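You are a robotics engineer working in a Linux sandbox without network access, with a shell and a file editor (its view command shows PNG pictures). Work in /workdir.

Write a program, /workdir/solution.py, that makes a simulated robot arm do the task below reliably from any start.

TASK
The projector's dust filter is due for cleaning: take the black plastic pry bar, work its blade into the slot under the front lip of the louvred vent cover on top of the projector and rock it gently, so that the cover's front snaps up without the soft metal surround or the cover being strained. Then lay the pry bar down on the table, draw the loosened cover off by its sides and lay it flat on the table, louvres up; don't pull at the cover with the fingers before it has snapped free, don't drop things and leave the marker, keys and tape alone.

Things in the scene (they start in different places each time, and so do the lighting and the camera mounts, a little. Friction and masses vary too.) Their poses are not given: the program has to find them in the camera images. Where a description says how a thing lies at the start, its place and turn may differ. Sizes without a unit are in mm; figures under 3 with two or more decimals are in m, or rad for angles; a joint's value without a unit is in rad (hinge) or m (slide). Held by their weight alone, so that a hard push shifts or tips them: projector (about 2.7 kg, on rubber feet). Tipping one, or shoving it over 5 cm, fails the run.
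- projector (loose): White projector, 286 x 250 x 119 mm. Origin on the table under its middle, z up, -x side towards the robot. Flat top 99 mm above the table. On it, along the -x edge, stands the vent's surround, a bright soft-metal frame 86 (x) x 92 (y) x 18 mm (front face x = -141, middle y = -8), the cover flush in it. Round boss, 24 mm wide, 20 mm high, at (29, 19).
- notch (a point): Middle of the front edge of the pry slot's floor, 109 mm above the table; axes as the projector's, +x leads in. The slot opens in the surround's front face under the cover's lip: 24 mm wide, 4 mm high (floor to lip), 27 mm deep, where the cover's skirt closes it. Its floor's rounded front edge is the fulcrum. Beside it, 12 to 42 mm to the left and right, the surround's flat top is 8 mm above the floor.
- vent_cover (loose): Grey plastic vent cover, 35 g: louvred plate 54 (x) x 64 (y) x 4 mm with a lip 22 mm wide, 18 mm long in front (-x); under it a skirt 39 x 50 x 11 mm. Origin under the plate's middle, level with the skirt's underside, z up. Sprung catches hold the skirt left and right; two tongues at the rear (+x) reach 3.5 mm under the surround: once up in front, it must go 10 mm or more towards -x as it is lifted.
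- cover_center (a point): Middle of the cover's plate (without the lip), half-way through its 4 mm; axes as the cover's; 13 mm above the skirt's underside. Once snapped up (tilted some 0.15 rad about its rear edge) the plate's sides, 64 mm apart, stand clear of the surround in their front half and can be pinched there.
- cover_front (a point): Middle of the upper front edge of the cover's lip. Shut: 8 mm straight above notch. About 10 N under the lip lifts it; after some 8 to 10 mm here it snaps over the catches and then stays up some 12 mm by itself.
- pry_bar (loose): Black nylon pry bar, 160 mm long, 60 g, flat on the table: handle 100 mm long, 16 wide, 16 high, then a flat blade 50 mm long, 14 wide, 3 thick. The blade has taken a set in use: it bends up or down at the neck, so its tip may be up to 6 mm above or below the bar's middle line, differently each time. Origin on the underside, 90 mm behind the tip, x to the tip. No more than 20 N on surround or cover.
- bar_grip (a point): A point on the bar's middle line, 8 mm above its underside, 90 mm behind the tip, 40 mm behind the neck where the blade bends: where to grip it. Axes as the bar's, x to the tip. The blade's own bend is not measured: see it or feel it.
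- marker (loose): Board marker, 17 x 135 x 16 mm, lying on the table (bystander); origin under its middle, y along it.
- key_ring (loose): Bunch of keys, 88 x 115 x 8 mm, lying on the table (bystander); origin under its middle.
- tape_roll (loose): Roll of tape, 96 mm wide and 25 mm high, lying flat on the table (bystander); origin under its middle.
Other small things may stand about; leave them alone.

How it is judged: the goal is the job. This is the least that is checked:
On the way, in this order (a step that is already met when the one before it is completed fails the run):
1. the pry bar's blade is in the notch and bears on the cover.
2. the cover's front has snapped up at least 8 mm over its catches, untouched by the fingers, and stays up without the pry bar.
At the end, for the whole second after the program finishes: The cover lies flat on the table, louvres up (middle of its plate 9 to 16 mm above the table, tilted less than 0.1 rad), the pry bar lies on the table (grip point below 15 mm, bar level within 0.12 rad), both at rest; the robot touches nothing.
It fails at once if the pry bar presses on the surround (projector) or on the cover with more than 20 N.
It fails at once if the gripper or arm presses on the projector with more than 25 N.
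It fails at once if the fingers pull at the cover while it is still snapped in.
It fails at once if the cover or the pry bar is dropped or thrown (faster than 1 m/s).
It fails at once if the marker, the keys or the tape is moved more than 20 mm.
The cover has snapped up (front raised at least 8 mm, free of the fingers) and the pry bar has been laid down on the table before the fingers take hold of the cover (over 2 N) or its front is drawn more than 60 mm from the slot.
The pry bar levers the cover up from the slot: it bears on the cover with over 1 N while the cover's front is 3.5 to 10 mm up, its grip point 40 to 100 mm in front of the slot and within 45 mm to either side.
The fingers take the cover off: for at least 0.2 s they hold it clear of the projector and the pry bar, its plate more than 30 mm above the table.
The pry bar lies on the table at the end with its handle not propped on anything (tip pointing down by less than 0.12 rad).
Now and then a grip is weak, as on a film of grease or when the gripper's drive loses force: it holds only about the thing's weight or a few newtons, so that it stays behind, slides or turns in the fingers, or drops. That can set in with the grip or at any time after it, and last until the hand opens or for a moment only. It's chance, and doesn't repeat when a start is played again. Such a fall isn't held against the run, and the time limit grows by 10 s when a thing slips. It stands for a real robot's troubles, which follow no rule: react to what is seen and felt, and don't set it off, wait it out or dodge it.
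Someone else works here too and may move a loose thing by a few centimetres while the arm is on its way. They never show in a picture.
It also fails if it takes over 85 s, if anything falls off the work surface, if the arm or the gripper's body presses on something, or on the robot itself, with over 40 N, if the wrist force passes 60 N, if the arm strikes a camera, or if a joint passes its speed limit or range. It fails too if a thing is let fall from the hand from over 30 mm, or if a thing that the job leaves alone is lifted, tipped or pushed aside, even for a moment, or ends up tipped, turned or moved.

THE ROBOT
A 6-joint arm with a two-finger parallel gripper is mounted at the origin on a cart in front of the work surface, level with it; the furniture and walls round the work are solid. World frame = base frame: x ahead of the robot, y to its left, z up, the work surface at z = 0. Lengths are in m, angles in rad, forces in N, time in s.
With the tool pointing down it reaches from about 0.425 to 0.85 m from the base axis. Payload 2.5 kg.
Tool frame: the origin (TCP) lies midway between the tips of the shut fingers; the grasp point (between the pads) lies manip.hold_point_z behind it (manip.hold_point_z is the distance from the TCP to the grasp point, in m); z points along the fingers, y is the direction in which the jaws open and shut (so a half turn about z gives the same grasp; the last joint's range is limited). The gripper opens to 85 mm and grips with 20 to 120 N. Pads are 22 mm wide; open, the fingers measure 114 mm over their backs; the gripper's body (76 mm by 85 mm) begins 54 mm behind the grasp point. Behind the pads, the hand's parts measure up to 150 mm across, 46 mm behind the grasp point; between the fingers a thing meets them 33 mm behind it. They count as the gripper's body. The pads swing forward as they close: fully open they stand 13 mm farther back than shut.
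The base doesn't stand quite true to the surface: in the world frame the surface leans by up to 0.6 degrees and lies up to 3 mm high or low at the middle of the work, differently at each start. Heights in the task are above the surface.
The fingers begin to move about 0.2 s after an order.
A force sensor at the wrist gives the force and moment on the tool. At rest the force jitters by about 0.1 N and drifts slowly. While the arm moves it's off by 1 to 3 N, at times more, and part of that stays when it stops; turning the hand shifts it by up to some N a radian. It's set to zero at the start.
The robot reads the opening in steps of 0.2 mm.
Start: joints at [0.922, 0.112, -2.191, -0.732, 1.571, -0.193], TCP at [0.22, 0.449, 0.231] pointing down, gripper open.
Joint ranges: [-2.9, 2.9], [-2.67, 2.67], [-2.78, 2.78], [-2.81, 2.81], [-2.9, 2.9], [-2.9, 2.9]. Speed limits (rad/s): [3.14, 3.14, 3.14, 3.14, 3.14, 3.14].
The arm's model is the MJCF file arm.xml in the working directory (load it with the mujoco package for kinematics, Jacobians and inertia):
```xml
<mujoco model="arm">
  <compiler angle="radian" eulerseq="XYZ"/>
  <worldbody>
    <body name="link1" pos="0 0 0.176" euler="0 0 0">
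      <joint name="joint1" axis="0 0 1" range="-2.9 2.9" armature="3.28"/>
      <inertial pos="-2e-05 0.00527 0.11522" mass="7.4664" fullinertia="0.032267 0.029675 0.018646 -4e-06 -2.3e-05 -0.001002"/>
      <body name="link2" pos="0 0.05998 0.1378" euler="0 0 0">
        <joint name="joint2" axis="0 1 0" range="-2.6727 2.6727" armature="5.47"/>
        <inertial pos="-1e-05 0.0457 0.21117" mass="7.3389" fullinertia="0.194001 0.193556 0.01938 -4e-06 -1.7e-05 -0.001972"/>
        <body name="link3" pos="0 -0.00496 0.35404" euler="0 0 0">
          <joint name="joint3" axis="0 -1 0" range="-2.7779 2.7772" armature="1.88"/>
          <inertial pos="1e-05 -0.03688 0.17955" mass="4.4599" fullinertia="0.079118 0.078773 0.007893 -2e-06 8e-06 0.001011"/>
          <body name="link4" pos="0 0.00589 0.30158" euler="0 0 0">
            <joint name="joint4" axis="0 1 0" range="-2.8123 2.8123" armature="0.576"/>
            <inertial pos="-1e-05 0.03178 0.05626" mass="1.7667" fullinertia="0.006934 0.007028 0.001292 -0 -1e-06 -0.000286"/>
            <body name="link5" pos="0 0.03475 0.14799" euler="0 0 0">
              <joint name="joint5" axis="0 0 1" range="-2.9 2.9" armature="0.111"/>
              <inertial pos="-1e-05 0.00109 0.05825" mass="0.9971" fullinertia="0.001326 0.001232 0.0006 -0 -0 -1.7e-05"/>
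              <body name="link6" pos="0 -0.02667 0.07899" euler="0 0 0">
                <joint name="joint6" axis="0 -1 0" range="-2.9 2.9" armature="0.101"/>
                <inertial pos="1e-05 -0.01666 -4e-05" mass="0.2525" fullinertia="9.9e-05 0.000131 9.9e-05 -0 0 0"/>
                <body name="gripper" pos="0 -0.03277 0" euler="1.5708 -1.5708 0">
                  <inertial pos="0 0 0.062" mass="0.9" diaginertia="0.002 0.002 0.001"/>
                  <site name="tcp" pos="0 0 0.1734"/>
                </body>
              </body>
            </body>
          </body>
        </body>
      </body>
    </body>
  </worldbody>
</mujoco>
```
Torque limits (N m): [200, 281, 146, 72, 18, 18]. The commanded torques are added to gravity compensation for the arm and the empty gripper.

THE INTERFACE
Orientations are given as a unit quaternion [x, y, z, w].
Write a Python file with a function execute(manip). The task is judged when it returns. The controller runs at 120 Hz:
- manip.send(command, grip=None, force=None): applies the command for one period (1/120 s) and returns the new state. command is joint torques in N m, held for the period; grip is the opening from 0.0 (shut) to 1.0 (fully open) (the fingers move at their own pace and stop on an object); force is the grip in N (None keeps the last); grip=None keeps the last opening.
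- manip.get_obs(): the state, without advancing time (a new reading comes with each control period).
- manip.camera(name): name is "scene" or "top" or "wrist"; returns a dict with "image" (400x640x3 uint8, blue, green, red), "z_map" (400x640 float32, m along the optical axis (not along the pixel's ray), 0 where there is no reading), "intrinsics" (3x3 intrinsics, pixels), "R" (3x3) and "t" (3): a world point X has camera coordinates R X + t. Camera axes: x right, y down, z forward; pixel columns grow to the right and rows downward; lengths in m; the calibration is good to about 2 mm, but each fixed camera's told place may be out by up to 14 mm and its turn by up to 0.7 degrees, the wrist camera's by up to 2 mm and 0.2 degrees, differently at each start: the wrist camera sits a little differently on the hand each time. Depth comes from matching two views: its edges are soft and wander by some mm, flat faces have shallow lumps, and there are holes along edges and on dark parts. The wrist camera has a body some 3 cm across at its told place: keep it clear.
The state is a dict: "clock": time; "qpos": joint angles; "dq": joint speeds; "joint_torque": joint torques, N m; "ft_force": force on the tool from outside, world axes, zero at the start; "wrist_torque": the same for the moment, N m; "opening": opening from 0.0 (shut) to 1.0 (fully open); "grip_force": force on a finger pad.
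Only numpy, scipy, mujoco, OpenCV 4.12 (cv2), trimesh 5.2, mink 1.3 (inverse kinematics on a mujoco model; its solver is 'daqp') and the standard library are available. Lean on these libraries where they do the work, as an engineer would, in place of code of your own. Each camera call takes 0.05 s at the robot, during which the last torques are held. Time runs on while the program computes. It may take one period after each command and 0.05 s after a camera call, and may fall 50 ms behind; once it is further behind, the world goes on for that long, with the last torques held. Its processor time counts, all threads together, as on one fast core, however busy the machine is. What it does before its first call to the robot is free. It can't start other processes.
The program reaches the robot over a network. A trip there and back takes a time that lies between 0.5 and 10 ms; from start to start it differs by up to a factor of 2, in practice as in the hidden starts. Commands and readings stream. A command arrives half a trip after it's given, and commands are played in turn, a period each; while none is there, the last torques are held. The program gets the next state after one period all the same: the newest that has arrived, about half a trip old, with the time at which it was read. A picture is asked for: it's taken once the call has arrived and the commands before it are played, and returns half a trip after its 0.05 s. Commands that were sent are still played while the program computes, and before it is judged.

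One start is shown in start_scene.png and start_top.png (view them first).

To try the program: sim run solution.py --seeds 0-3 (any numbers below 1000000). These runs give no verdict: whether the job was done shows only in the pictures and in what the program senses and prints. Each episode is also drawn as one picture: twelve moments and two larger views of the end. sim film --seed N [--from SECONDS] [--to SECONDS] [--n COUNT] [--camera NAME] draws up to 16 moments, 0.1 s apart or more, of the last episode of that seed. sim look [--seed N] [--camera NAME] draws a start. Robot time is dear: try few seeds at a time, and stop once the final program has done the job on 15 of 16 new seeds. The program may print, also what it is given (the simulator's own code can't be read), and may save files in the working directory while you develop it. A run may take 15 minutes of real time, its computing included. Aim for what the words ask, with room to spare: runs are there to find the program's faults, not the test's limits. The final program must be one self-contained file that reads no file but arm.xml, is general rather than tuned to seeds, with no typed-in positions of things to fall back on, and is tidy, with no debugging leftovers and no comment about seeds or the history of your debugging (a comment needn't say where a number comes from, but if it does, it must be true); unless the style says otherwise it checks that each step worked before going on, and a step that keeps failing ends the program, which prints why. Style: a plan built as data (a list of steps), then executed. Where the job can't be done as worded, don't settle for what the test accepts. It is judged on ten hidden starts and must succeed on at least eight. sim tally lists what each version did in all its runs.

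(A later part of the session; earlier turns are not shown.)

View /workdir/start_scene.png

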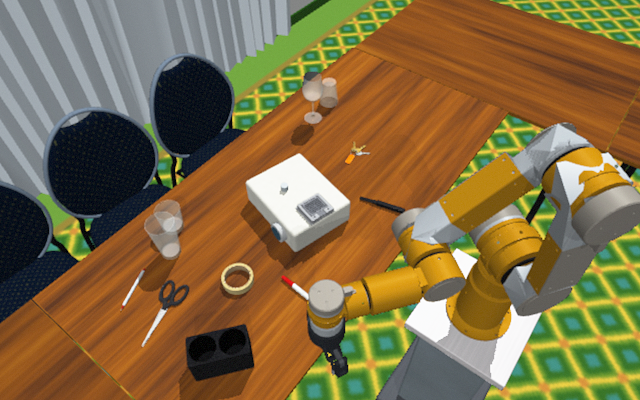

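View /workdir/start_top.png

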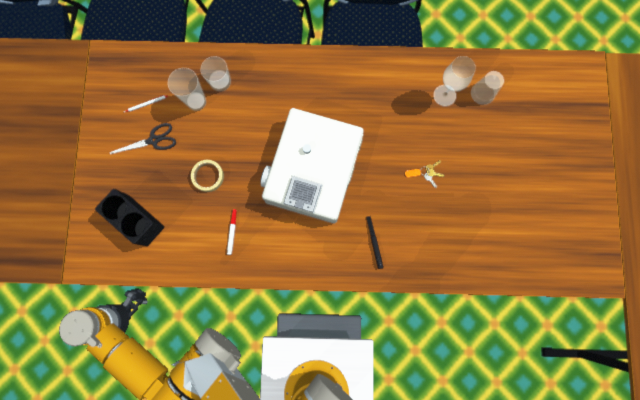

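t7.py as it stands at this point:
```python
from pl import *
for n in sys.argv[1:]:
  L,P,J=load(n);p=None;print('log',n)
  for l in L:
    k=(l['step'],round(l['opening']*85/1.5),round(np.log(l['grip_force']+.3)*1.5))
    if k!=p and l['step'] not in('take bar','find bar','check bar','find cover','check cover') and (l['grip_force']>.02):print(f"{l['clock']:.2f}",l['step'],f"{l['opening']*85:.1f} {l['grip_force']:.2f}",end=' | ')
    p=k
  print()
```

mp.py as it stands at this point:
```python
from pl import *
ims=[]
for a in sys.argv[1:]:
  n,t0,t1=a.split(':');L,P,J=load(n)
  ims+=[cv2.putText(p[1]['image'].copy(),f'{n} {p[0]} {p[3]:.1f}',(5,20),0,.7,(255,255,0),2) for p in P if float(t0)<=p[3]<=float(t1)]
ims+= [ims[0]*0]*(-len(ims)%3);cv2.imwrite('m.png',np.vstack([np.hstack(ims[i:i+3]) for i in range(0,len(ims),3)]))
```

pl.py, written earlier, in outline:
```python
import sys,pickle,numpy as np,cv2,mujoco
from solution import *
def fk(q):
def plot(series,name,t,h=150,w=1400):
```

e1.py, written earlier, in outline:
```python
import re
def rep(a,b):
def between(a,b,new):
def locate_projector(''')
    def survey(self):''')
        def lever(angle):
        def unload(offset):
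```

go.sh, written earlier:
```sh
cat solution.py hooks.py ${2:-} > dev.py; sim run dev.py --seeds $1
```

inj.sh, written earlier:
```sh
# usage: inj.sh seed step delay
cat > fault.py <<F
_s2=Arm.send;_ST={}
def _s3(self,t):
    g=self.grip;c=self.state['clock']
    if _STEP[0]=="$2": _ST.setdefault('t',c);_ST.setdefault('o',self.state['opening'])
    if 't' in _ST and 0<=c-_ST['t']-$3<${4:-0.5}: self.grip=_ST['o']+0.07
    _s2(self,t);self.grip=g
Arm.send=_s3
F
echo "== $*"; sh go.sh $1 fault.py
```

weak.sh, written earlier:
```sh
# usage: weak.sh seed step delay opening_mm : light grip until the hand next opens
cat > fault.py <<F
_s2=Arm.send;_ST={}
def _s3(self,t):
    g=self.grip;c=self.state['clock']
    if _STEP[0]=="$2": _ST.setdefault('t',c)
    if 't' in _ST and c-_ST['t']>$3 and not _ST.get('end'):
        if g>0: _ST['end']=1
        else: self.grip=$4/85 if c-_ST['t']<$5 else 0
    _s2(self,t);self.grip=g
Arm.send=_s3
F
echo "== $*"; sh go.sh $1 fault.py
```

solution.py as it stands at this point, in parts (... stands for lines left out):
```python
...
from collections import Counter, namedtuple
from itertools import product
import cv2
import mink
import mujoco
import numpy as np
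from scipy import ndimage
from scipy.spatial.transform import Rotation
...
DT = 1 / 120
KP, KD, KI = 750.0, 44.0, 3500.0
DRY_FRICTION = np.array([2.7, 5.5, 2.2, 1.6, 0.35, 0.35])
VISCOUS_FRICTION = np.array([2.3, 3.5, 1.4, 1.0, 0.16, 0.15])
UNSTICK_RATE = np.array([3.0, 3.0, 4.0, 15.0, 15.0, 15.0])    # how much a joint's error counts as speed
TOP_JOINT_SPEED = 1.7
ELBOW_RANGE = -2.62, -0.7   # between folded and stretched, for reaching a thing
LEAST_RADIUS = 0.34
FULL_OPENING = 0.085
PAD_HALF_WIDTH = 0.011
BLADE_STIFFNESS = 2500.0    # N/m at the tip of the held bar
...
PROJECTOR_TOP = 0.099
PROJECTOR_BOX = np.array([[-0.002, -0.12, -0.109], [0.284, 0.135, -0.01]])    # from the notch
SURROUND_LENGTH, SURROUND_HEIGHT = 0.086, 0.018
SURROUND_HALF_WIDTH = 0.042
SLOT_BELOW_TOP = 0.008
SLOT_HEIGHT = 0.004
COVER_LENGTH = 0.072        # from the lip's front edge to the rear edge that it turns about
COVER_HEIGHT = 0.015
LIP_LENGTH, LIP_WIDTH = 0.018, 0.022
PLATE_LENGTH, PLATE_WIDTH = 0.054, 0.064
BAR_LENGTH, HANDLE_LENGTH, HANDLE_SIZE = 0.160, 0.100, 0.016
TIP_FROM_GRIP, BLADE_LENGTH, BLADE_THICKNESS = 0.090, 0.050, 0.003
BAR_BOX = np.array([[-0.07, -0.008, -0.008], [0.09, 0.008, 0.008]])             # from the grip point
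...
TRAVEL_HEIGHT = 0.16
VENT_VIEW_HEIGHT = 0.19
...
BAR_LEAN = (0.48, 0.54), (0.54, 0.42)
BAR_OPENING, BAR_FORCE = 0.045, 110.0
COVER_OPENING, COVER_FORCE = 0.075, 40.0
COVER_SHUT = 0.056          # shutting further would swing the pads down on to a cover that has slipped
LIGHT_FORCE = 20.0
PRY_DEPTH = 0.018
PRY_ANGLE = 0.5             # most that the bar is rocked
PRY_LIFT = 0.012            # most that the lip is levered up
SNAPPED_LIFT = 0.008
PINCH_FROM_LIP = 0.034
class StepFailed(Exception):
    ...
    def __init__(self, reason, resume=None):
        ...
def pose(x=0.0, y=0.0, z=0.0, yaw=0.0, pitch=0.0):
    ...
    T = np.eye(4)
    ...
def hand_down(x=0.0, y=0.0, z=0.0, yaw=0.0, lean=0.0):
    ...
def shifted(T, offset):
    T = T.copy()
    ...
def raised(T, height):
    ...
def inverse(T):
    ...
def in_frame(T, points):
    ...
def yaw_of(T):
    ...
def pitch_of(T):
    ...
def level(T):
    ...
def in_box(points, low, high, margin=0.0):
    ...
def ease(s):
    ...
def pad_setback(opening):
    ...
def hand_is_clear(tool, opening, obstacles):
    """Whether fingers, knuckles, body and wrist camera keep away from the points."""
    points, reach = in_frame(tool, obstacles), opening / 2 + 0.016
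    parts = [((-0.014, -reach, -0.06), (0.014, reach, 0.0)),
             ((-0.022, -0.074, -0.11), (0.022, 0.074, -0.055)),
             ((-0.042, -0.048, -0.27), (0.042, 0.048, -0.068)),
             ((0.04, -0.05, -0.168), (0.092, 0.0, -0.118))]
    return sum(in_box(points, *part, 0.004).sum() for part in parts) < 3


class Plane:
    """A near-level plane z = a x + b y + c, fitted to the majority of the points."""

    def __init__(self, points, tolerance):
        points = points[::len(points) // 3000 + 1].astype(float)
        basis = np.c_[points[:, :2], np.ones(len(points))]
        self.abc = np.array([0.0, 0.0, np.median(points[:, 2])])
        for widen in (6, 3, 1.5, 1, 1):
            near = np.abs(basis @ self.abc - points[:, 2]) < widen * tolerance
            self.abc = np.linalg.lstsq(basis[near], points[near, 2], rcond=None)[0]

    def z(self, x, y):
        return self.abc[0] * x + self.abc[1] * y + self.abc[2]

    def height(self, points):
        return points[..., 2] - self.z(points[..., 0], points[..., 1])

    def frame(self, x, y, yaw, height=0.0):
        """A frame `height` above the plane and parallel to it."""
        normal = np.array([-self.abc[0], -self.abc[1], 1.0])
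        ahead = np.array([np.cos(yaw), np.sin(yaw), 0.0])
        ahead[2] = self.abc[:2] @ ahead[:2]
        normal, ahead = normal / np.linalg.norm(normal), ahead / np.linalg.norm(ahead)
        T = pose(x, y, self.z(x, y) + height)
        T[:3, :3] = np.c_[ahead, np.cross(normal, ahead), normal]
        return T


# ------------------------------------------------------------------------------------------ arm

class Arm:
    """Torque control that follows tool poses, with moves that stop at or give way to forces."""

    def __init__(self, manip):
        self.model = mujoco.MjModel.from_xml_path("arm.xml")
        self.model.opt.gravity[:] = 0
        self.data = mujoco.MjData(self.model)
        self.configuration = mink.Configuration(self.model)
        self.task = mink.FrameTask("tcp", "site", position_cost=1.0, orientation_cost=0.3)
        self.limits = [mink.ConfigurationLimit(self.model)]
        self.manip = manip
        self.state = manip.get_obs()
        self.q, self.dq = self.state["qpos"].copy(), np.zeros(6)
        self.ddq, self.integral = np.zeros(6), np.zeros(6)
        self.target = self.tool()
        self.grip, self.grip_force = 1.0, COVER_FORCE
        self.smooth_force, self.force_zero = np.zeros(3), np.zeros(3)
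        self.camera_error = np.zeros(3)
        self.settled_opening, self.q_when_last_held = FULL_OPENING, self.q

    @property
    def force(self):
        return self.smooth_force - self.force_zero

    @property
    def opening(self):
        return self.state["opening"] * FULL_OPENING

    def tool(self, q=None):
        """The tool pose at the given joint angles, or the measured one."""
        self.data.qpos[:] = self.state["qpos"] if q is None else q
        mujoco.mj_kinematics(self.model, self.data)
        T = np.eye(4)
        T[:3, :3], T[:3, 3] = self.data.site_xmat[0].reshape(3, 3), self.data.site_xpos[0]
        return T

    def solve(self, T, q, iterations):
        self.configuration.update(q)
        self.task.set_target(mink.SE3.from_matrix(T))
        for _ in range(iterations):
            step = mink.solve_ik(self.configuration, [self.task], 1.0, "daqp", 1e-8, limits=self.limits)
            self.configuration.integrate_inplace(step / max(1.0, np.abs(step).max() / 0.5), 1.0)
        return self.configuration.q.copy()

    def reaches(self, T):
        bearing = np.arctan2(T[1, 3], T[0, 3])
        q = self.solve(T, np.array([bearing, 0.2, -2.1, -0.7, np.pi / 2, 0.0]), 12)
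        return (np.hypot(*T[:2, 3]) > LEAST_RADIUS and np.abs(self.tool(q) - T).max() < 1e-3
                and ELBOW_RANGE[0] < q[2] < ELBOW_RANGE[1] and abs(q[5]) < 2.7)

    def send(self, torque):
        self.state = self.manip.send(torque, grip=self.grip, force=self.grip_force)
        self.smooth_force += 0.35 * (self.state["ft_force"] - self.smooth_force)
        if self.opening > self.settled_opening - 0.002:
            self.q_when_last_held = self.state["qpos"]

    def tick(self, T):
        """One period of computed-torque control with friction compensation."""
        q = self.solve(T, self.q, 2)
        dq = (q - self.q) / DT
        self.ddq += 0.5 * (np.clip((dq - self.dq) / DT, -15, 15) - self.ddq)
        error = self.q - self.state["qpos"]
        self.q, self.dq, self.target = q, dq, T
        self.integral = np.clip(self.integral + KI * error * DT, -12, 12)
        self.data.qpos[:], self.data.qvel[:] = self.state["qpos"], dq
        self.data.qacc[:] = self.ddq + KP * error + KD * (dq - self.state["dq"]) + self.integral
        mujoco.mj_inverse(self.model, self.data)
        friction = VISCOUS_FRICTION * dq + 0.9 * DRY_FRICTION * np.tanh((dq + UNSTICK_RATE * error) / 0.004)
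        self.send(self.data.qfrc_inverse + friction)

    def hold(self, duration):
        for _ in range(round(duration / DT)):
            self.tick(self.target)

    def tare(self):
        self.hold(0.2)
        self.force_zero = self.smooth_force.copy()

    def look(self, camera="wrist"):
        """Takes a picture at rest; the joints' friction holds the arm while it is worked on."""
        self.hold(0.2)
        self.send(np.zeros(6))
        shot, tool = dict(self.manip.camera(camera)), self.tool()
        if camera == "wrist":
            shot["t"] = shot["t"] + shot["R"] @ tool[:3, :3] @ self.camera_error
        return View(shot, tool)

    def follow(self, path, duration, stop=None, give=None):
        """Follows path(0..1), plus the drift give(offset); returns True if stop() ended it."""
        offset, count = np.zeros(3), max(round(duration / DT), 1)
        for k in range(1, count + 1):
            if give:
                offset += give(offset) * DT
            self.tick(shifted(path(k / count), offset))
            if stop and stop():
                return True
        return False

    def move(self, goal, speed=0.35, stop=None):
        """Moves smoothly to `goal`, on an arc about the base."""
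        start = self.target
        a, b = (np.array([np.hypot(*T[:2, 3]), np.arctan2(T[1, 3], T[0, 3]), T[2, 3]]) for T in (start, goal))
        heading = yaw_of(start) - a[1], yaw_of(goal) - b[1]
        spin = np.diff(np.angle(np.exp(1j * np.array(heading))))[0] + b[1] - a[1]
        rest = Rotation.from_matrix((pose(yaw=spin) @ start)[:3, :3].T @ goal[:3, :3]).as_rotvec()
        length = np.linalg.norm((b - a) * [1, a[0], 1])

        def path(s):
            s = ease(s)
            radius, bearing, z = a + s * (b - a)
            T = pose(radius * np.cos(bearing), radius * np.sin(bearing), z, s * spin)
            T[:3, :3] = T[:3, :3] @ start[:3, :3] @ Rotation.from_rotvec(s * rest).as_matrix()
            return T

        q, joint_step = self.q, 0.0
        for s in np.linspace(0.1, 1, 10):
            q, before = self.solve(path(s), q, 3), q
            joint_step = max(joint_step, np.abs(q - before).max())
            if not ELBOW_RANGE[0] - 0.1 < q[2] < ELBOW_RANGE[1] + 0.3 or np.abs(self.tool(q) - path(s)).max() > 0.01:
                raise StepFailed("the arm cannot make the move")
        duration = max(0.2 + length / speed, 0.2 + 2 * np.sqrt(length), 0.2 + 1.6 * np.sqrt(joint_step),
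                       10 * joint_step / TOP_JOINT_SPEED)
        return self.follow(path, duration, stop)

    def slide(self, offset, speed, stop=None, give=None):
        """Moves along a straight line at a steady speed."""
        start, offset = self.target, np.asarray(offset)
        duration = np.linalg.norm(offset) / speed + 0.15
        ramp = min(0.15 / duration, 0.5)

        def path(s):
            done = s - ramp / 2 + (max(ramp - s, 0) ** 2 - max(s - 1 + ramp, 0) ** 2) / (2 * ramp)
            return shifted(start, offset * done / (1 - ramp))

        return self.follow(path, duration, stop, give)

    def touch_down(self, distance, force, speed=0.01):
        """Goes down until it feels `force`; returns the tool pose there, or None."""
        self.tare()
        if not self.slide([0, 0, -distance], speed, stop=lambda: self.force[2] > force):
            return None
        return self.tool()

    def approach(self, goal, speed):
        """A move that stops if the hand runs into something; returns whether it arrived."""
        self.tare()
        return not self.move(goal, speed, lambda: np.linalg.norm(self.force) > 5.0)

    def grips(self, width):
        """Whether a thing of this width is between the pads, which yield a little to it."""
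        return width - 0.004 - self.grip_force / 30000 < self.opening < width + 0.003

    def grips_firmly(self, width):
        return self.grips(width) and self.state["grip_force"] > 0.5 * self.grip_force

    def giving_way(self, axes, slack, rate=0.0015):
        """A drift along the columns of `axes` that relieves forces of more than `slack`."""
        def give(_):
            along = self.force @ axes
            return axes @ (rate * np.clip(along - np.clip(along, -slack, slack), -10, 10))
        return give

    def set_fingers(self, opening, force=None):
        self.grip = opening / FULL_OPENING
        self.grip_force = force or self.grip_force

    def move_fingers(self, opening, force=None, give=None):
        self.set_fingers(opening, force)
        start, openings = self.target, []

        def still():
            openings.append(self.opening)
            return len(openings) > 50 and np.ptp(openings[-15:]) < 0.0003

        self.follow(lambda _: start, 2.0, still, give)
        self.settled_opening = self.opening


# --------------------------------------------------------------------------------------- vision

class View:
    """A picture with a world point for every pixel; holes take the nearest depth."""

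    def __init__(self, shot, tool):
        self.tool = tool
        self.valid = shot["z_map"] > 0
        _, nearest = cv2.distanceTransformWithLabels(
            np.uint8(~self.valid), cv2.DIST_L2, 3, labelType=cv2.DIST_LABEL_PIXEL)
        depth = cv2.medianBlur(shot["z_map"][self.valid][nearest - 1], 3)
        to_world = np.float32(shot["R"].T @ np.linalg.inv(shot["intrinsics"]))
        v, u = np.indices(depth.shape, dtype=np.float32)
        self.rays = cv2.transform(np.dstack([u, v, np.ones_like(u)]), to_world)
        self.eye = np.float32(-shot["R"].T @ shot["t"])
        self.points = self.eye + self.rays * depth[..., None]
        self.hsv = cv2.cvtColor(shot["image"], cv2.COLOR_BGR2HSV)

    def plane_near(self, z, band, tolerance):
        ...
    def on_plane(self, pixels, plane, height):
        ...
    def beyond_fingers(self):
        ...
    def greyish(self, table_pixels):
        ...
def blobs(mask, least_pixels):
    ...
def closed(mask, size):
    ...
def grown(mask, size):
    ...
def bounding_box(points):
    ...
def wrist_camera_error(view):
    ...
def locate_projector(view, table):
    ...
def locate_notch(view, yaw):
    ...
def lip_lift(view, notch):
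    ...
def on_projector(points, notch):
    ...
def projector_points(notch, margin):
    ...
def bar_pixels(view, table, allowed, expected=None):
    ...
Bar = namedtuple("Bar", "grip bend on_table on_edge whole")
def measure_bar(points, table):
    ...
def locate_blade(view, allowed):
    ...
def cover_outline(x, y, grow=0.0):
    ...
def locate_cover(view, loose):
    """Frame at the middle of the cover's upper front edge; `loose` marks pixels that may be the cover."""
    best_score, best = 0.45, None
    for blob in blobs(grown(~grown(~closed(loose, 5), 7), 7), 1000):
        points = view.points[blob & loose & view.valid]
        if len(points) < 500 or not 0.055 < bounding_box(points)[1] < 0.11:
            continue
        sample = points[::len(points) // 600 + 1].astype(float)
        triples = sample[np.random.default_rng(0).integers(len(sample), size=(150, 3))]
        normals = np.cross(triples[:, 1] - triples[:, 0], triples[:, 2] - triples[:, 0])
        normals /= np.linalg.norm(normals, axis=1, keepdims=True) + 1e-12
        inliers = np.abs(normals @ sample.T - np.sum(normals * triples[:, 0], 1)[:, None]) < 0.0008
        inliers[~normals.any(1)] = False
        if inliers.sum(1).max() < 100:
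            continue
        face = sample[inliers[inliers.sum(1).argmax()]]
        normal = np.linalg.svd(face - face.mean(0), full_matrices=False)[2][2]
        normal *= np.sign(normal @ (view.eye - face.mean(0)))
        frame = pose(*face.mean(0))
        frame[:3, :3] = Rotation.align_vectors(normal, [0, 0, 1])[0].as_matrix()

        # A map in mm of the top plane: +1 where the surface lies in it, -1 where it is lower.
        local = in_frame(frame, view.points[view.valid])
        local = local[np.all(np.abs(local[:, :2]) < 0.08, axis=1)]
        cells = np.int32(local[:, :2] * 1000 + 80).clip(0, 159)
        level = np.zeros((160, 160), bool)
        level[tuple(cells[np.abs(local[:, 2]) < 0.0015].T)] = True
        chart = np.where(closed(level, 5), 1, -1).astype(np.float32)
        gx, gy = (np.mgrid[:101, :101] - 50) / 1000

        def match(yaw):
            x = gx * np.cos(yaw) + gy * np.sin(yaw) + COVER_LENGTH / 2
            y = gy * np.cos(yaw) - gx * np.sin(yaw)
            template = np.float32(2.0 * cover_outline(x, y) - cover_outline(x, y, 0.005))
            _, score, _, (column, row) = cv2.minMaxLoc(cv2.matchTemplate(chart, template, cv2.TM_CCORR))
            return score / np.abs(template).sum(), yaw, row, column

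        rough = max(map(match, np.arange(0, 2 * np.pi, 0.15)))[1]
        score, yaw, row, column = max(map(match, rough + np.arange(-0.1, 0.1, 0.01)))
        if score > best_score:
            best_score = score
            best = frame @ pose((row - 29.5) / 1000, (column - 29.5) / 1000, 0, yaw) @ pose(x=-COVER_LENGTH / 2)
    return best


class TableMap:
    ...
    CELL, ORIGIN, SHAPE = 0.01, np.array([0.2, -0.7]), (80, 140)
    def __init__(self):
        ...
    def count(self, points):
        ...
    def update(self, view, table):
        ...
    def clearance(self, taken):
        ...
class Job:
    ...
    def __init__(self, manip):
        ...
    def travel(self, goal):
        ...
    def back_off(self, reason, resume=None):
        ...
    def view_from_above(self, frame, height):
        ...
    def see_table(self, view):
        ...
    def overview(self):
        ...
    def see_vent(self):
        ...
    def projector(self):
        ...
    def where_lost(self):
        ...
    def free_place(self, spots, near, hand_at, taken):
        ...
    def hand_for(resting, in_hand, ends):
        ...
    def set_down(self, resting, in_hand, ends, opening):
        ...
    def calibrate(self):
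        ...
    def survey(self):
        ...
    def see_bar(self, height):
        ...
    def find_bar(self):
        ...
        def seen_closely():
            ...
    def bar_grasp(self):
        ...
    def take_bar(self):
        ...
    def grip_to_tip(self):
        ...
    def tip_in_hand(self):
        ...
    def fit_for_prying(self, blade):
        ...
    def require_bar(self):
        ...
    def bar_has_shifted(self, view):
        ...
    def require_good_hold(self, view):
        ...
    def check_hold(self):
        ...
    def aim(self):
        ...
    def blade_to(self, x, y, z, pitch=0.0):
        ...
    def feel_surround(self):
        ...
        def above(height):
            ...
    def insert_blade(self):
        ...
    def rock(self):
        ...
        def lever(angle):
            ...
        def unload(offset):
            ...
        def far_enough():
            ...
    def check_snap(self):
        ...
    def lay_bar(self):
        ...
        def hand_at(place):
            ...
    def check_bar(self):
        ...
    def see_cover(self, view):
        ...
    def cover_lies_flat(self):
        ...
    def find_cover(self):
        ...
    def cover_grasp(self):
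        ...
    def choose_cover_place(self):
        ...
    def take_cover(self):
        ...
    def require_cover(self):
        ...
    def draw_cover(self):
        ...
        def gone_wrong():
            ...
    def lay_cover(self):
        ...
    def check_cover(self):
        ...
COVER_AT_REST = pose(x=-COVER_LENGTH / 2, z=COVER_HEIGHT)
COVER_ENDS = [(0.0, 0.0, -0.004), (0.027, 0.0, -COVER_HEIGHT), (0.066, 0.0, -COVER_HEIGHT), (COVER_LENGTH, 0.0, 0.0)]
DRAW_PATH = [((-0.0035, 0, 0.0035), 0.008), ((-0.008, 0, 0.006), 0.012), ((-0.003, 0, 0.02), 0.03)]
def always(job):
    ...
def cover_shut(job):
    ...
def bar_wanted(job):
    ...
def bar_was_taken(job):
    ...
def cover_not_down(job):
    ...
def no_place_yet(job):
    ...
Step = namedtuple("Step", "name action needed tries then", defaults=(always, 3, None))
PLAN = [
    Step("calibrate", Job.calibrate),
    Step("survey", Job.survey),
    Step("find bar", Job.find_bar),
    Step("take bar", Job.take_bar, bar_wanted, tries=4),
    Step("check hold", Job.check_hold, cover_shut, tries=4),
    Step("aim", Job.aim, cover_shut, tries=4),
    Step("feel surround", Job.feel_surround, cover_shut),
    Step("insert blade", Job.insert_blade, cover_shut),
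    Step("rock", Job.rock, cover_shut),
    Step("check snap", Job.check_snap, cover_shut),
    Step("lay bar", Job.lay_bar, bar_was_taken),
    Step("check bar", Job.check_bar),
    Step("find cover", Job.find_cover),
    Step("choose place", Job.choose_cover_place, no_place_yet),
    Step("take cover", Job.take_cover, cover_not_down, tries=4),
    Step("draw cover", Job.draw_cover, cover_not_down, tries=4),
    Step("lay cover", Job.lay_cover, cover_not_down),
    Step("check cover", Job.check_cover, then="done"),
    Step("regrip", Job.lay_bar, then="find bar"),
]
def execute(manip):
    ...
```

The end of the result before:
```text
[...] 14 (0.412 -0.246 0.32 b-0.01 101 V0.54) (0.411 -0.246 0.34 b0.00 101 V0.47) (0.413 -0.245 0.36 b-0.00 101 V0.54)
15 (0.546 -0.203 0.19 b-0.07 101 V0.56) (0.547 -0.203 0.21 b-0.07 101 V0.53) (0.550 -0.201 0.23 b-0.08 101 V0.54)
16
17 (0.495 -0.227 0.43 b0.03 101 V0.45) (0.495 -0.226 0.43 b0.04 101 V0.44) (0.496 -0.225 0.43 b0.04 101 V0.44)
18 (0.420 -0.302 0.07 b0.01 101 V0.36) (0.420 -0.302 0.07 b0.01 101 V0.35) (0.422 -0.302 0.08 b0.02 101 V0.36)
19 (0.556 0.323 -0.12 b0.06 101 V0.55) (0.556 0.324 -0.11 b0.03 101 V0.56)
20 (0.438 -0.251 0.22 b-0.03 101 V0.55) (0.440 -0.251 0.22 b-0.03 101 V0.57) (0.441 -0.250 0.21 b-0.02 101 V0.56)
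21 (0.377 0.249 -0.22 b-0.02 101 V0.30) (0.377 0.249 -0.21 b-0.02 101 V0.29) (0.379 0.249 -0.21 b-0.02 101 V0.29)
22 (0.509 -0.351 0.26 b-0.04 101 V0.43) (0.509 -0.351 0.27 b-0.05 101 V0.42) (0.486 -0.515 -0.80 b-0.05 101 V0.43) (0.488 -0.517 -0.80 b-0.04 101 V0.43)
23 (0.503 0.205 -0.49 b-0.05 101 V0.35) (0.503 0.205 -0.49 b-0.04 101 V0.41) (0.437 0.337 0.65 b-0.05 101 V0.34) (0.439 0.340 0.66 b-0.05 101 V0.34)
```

```bash
cd /workdir; sh go.sh 137; sh weak.sh 18 rock 0 16.1 30; sh inj.sh 16 "draw cover" 0.9; sh weak.sh 19 "draw cover" 1.0 63.9 30; python t7.py 25 27
```

```text
seed 137: ran (48.68 s, 0.57 s of it while the program computed)
  peaks (forces smoothed over 0.04 s; joint_speed as a share of its limit): {'wrist_N': 4.46, 'joint_speed': 0.55}; upsets: ['pry_bar was moved 26 mm at 1.2 s']
  printed:
     lift -0.0 [0.4941 0.0477 0.107 ]; lift 13.6 [0.4942 0.0475 0.1071]; lift 13.7 [0.4941 0.0476 0.107 ];Done after 46.8 s.
    log 24 calibrate@0.0 survey@0.2 find bar@0.5 take bar@3.2 check hold@7.3 aim@7.5 feel surround@10.1 insert blade@13.1 rock@16.0 check snap@22.5 lay bar@23.6 check bar@29.4 find cover@30.4 choose place@32.8 take cover@33.2 draw cover@37.1 lay cover@39.7 check cover@45.4
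    maxF take bar:6.0 feel surround:1.6 insert blade:0.9 rock:3.0 lay bar:3.1 take cover:4.5 draw cover:1.6 lay cover:3.7 q3 -2.53
seed 137 drawn, picture: /workdir/pics/film_68_137.png
1 run
== 18 rock 0 16.1 30
seed 18: stopped at 85.00 s: out of time (85.0 s)
  peaks (forces smoothed over 0.04 s; joint_speed as a share of its limit): {'wrist_N': 4.39, 'joint_speed': 0.59}; upsets: ['pry_bar was moved 35 mm at 2.3 s']
  printed:
     lift 0.1 [0.5179 0.0313 0.1118]; lift 0.7 [0.5172 0.0313 0.1118];23.4 s, check snap: the pry bar does not sit firmly in the fingers
    40.0 s, check hold: the pry bar does not sit firmly in the fingers
     lift -0.0 [0.5174 0.0316 0.1118]; lift 13.5 [0.5176 0.0311 0.1118];log 25 calibrate@0.0 survey@0.2 find bar@0.5 take bar@3.0 check hold@7.3 aim@7.5 feel surround@10.1 insert blade@13.2 rock@16.2 check snap@22.3 regrip@23.4 find bar@29.5 take bar@34.5 check hold@39.8 regrip@40.0 find bar@47.5 take bar@51.3 check hold@57.8 aim@58.0 feel surround@61.4 insert blade@64.5 rock@67.5 check snap@74.0 lay bar@75.1 check bar@81.9
    maxF take bar:6.2 feel surround:2.0 insert blade:1.2 rock:3.2 regrip:4.0 lay bar:3.6 q3 -2.66
seed 18 drawn, picture: /workdir/pics/film_69_18.png
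1 run
== 16 draw cover 0.9
seed 16: ran (57.43 s, 0.69 s of it while the program computed)
  peaks (forces smoothed over 0.04 s; joint_speed as a share of its limit): {'wrist_N': 5.31, 'joint_speed': 0.55}; upsets: ['pry_bar was moved 20 mm at 2.3 s']
  printed:
     lift 0.1 [0.5145 0.1089 0.1114]; lift 13.7 [0.5143 0.1091 0.1115]; lift 13.5 [0.5148 0.1092 0.1115];40.2 s, draw cover: the cover is caught or has slipped
     lift 16.4 [0.5148 0.1092 0.1115]; lift 16.2 [0.5148 0.1092 0.1115];Done after 55.6 s.
    log 26 calibrate@0.0 survey@0.2 find bar@0.5 take bar@4.3 check hold@8.5 aim@8.7 feel surround@11.1 insert blade@14.1 rock@17.0 check snap@23.6 lay bar@24.7 check bar@30.4 find cover@31.4 choose place@33.5 take cover@34.0 draw cover@38.0 find cover@40.2 take cover@42.2 draw cover@46.2 lay cover@48.8 check cover@54.1
    maxF take bar:4.6 feel surround:2.1 insert blade:1.5 rock:3.9 lay bar:3.4 take cover:3.8 draw cover:5.3 lay cover:3.6 q3 -2.54
seed 16 drawn, picture: /workdir/pics/film_70_16.png
1 run
== 19 draw cover 1.0 63.9 30
seed 19: ran (47.89 s, 0.53 s of it while the program computed)
  peaks (forces smoothed over 0.04 s; joint_speed as a share of its limit): {'wrist_N': 4.3, 'joint_speed': 0.55}
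  printed:
     lift -0.0 [ 0.5768 -0.0016  0.1092]; lift 13.7 [ 0.5769 -0.002   0.1092]; lift 13.6 [ 0.5772 -0.0019  0.1092];Done after 46.0 s.
    log 27 calibrate@0.0 survey@0.2 find bar@0.5 take bar@3.3 check hold@7.4 aim@7.6 feel surround@10.0 insert blade@13.1 rock@16.0 check snap@22.5 lay bar@23.6 check bar@29.4 find cover@30.4 choose place@32.5 take cover@32.9 draw cover@37.0 lay cover@39.6 check cover@44.7
    maxF take bar:6.3 feel surround:2.1 insert blade:1.5 rock:3.7 lay bar:5.1 take cover:3.8 draw cover:2.3 lay cover:3.5 q3 -2.51
seed 19 drawn, picture: /workdir/pics/film_71_19.png
1 run
log 25
7.31 check hold 12.7 110.94 | 7.57 aim 12.7 110.93 | 10.18 feel surround 12.7 110.68 | 13.25 insert blade 12.7 110.65 | 15.47 insert blade 13.4 90.33 | 15.48 insert blade 14.5 51.23 | 15.53 insert blade 15.0 34.69 | 16.18 rock 15.0 29.80 | 16.38 rock 15.5 16.64 | 16.39 rock 15.7 6.36 | 16.40 rock 15.9 0.82 | 19.18 rock 16.2 0.10 | 19.18 rock 16.2 0.02 | 28.41 regrip 16.2 0.38 | 28.42 regrip 16.2 1.03 | 28.43 regrip 16.2 1.72 | 28.44 regrip 16.2 2.60 | 28.46 regrip 16.2 2.15 | 28.65 regrip 17.5 1.09 | 28.67 regrip 19.6 0.49 | 28.68 regrip 20.8 0.27 | 28.68 regrip 21.9 0.11 | 28.69 regrip 23.1 0.02 | 39.85 check hold 12.2 106.29 | 40.12 regrip 12.2 106.28 | 46.59 regrip 12.9 91.51 | 46.60 regrip 13.6 69.37 | 46.61 regrip 14.8 45.65 | 46.62 regrip 15.7 24.01 | 46.62 regrip 16.9 5.67 | 57.80 check hold 12.7 109.69 | 58.07 aim 12.7 109.69 | 61.44 feel surround 12.7 109.77 | 64.53 insert blade 12.7 109.64 | 67.46 rock 12.7 109.68 | 73.98 check snap 12.7 109.85 | 75.13 lay bar 12.7 109.67 | 80.98 lay bar 13.4 89.51 | 80.99 lay bar 14.3 60.76 | 81.00 lay bar 15.2 28.66 | 81.01 lay bar 16.4 0.30 | 
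log 27
7.44 check hold 12.7 110.57 | 7.71 aim 12.7 110.56 | 10.03 feel surround 12.7 110.28 | 13.08 insert blade 12.7 110.22 | 16.01 rock 12.7 110.29 | 22.51 check snap 12.7 110.48 | 23.66 lay bar 12.7 110.28 | 28.54 lay bar 13.4 89.98 | 28.55 lay bar 14.3 61.18 | 28.56 lay bar 15.2 29.02 | 28.57 lay bar 16.2 0.33 | 36.26 take cover 75.0 0.25 | 36.27 take cover 75.0 1.06 | 36.27 take cover 75.0 1.54 | 36.33 take cover 75.0 0.86 | 36.35 take cover 75.0 0.40 | 36.90 take cover 64.7 0.04 | 36.91 take cover 63.5 3.02 | 36.92 take cover 62.3 35.28 | 36.92 take cover 62.1 44.03 | 37.05 draw cover 62.1 43.11 | 39.62 lay cover 62.1 43.58 | 43.81 lay cover 62.6 27.97 | 43.82 lay cover 63.5 7.97 |
```

```bash
cd /workdir; python mp.py 25:23:62 26:40:43
```

View /workdir/m.png

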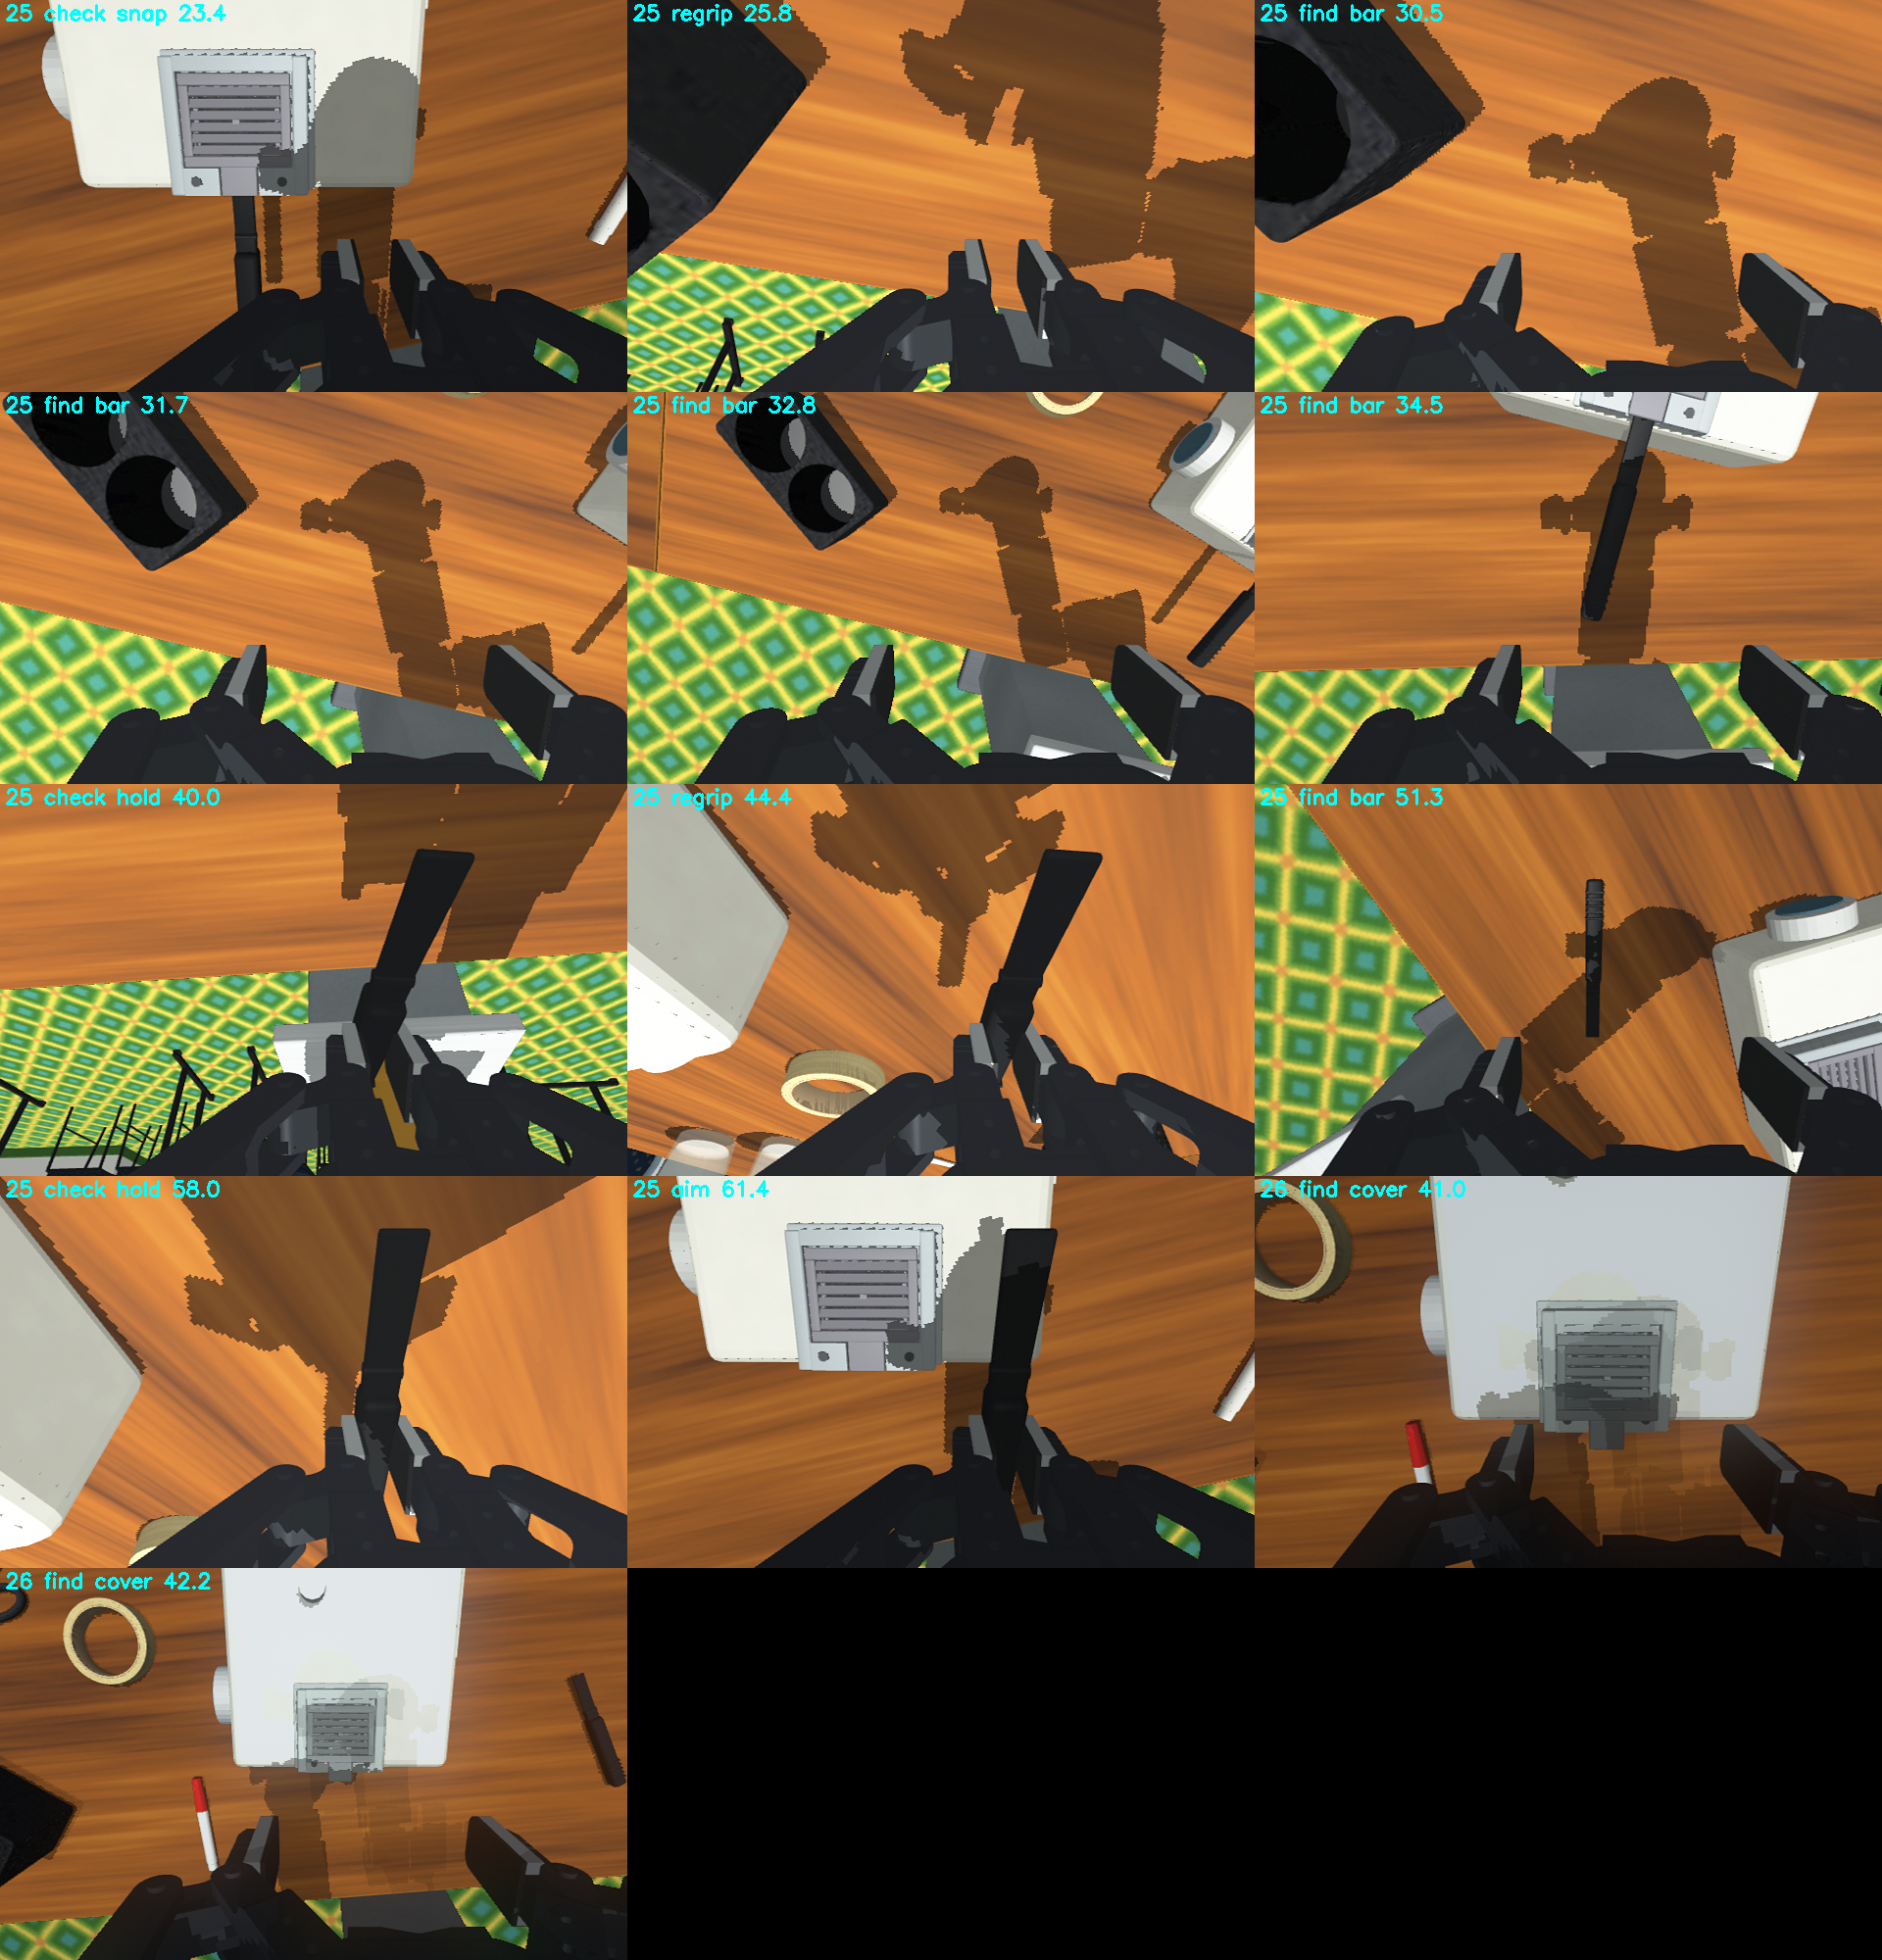

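```bash
cd /workdir; cat > t12.py <<'E'
from pl import *
L,P,J=load(25)
for name,shot,tool,t in P:
  if 32<t<35:
    S=[j[2] for j in J if j[1]<t][-1];N=S['notch']
    v=View(shot,tool);tb=v.plane_near(0,.012,.001);ab=tb.height(v.points);al=v.beyond_fingers()&~(on_projector(v.points,N)&(ab>.02))
    px=bar_pixels(v,tb,al,S.get('bar_hint'));p=v.points[px&v.valid];b=measure_bar(p,tb);print(inverse(N)@b.grip,b[1:]);q=in_frame(N,p)
    print(np.array([(s,np.percentile(q[c,2],70),np.ptp(q[c,1])) for s in np.arange(-.15,0,.005) if (c:=abs(q[:,0]-s)<.003).sum()>4]).T*1000)
L,P,J=load(26);N=J[-1][2]['notch'];o=[]
for name,shot,tool,t in P:
  if name=='find cover':
    v=View(shot,tool);tb=v.plane_near(0,.012,.001);print(tb and tb.abc);ab=tb.height(v.points)
    a=v.beyond_fingers()&(ab>.0025)&(ab<.17)&~on_projector(v.points,N);g=v.greyish(abs(ab)<.005)[0]
    c=locate_cover(v,a&g);print(t,c if c is None else inverse(N)@c)
    im=shot['image'].copy();im[a&g]=(0,255,0);im[a&~g]=(0,0,255);o.append(im)
cv2.imwrite('m2.png',np.hstack(o))
E
python t12.py
```

View /workdir/m2.png

```text
[[-0.9746  0.2236 -0.0113 -0.1128]
 [-0.2236 -0.9747 -0.0025 -0.0022]
 [-0.0115  0.0001  0.9999 -0.0037]
 [ 0.      0.      0.      1.    ]] (0.0, np.False_, np.False_, np.False_)
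[[-140.     -135.     -130.     -125.     -120.     -115.     -110.     -105.     -100.      -95.      -90.      -85.      -80.      -75.      -70.      -65.      -60.      -55.      -50.
   -45.      -40.      -35.    ]
 [   1.4092    3.3809    3.5737    3.6619    3.7863    4.4119    4.4044    4.3856    4.4131    4.5344    4.7401    4.9073    4.938     5.1078    5.545     5.6303    5.4849    5.736     5.4359
     4.2421    1.3742   -2.7646]
 [  40.8999   43.1157   42.7447   55.0636   99.1605   40.4452   30.8025   45.7372   49.488    56.1215   37.1948   28.1087   43.0478   40.333    54.0022   47.0798   46.9295   18.9504   19.9481
    19.5762    6.2568   11.3502]]
[[-0.9861  0.1554  0.0581 -0.0736]
 [-0.1551 -0.9879  0.0092 -0.0033]
 [ 0.0589  0.0001  0.9983 -0.0025]
 [ 0.      0.      0.      1.    ]] (np.float64(-0.13), np.False_, np.False_, np.False_)
[[-150.     -145.     -140.     -135.     -130.     -125.     -120.     -115.     -110.     -105.     -100.      -95.      -90.      -85.      -80.      -75.      -70.      -65.      -60.
   -55.      -50.      -45.      -40.      -35.      -30.      -25.      -20.      -15.      -10.       -5.    ]
 [ -23.1784  -14.1454    2.4171    3.482     3.9256    4.0118    4.4451    4.394     4.5481    4.5716    4.6098    4.8782    4.8398    5.0122    5.1532    5.5004    5.8053    5.663     5.9692
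     6.0214    6.1294    5.9583    1.9972    1.8127    1.5008    0.795     1.3586    1.9892    2.3045    2.5515]
 [  15.4057   20.8062   22.2057   19.0102   17.8185   18.7826   19.137    15.3927   17.2598   17.8443   21.4238   22.9465   31.6888   29.577    26.8127   21.2918   18.1546   19.1676   18.4185
    19.6021   23.6777   23.7549   24.1312   16.3246   16.3561   20.833    21.1693   20.7707   22.5858   54.341 ]]
[-0.0028 -0.005   0.005 ]
33.5417 [[ 0.9787 -0.0025  0.2053  0.0018]
 [ 0.003   1.     -0.0021  0.0008]
 [-0.2053  0.0027  0.9787  0.0214]
 [ 0.      0.      0.      1.    ]]
[-0.0027 -0.005   0.005 ]
40.975 None
[-0.0026 -0.0051  0.0048]
42.1917 [[ 0.9592 -0.0027  0.2828  0.0005]
 [ 0.0032  1.     -0.0015  0.001 ]
 [-0.2828  0.0024  0.9592  0.0244]
 [ 0.      0.      0.      1.    ]]
```

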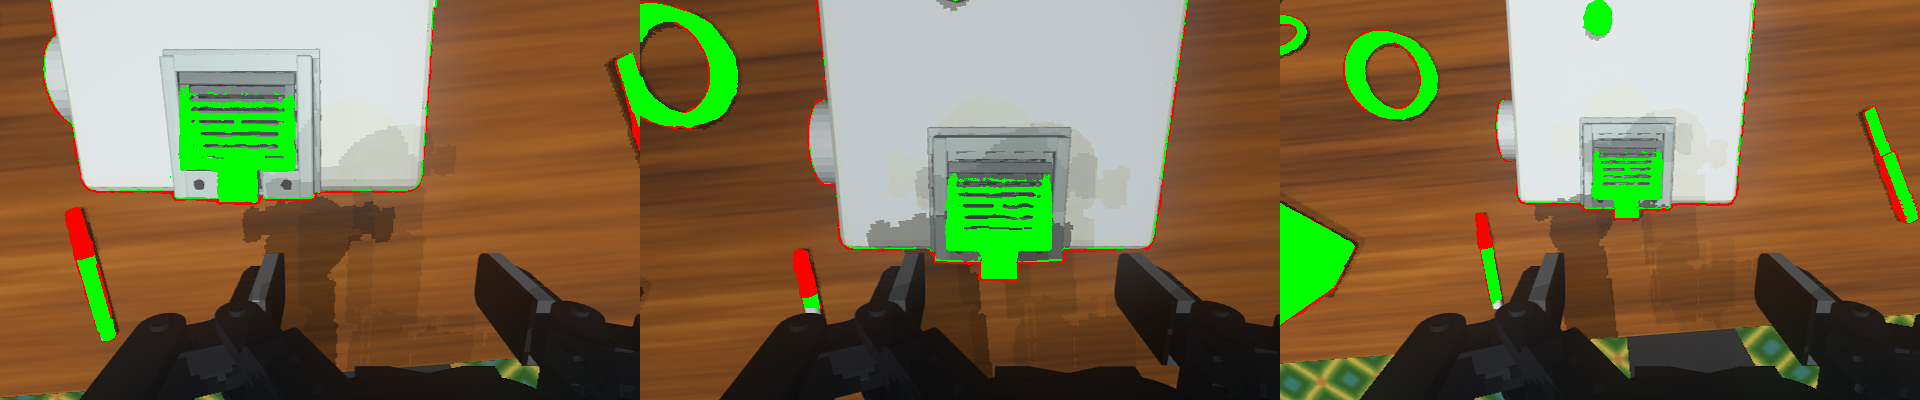

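```bash
cd /workdir; cat > e10.py <<'E'
import e1
from e1 import rep,between
rep("        to_world = ","        self.valid &= cv2.morphologyEx(depth, cv2.MORPH_GRADIENT, np.ones((3, 3), np.uint8)) < 0.012\n        to_world = ")
rep('''holes take the nearest depth."""''','''those in holes or on a jump in depth are not `valid`."""''')
open('solution.py','w').write(e1.s)
E
python e10.py; cp solution.py keep.txt; sed -i 's/^        if score > best_score:/        print("score",score,len(points),inliers.sum(1).max());cv2.imwrite(f"d\/c{len(points)}.png",np.uint8(chart*100+120))\n&/' solution.py; python t12.py; cp keep.txt solution.py; python -c "
import cv2,glob,numpy as np
cv2.imwrite('m.png',cv2.resize(np.hstack([cv2.imread(f) for f in glob.glob('d/c*.png')]),None,fx=2,fy=2))"; rm d/c*.png
```

View /workdir/m.png

```text
[[ 0.9994  0.021  -0.0285 -0.0692]
 [-0.021   0.9998  0.0009  0.0028]
 [ 0.0285 -0.0003  0.9996 -0.0025]
 [ 0.      0.      0.      1.    ]] (0.0, np.False_, np.False_, np.False_)
[[-140.     -135.     -130.     -125.     -120.     -115.     -110.     -105.     -100.      -95.      -90.      -85.      -80.      -75.      -70.      -65.      -60.      -55.      -50.
   -45.      -40.    ]
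 [   3.066     3.5618    3.5894    3.8493    3.8663    4.4966    4.4756    4.5902    4.6328    4.6308    4.8426    4.9608    5.1858    5.2867    5.7764    5.8449    5.6632    5.7507    5.4558
     4.2802    1.4537]
 [  11.0294   11.5329   11.7928   12.0299   11.7289   12.7221   20.7658   16.5243   11.6047   11.3164   12.3383   13.4534   13.3869   11.6331   11.4993   12.8768   17.5721   18.9504    9.7476
     4.921     3.8979]]
[[ 0.9995  0.0133 -0.0283 -0.0676]
 [-0.0133  0.9999  0.0007  0.0009]
 [ 0.0283 -0.0003  0.9996 -0.0023]
 [ 0.      0.      0.      1.    ]] (np.float64(0.05379466088317624), np.False_, np.False_, np.False_)
[[-140.     -135.     -130.     -125.     -120.     -115.     -110.     -105.     -100.      -95.      -90.      -85.      -80.      -75.      -70.      -65.      -60.      -55.      -50.
   -45.      -40.      -35.      -30.      -25.      -20.      -15.      -10.       -5.    ]
 [   3.1866    3.5495    3.9648    4.0958    4.4545    4.4249    4.5559    4.586     4.7513    4.9858    4.8773    5.0637    5.2021    5.5662    5.8239    5.7168    6.0055    6.0818    6.1504
     6.0398    2.2774    1.8325    1.612     0.8797    1.4205    2.0322    2.3718    2.6208]
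 [  10.0448   12.8312   13.0964   14.6304   14.5928   14.8966   16.7877   17.2137   13.7942   14.2023   13.0544   13.6065   13.0451   12.2861   14.6149   13.2752   14.5939   13.6019   14.0458
    13.3516   12.2571   11.4269   13.5365   10.6056   10.5016   12.165    12.303    13.2739]]
[-0.0027 -0.0051  0.005 ]
score 0.779661 7286 396
score -0.07947895 1326 249
33.5417 [[ 0.9799  0.0178  0.1988  0.0011]
 [-0.0163  0.9998 -0.0094  0.0007]
 [-0.1989  0.006   0.98    0.0213]
 [ 0.      0.      0.      1.    ]]
[-0.0027 -0.005   0.0051]
score -0.1557562 4814 229
score 0.7939736 6634 379
40.975 [[ 0.9634  0.0174  0.2675 -0.0046]
 [-0.0161  0.9998 -0.0069  0.0016]
 [-0.2676  0.0023  0.9635  0.026 ]
 [ 0.      0.      0.      1.    ]]
[-0.0027 -0.0051  0.0048]
score -0.17860518 3255 209
score 0.69937843 2730 322
42.1917 [[ 0.9585  0.073   0.2756 -0.0032]
 [-0.0779  0.9969  0.0071  0.0043]
 [-0.2742 -0.0283  0.9612  0.0255]
 [ 0.      0.      0.      1.    ]]
```

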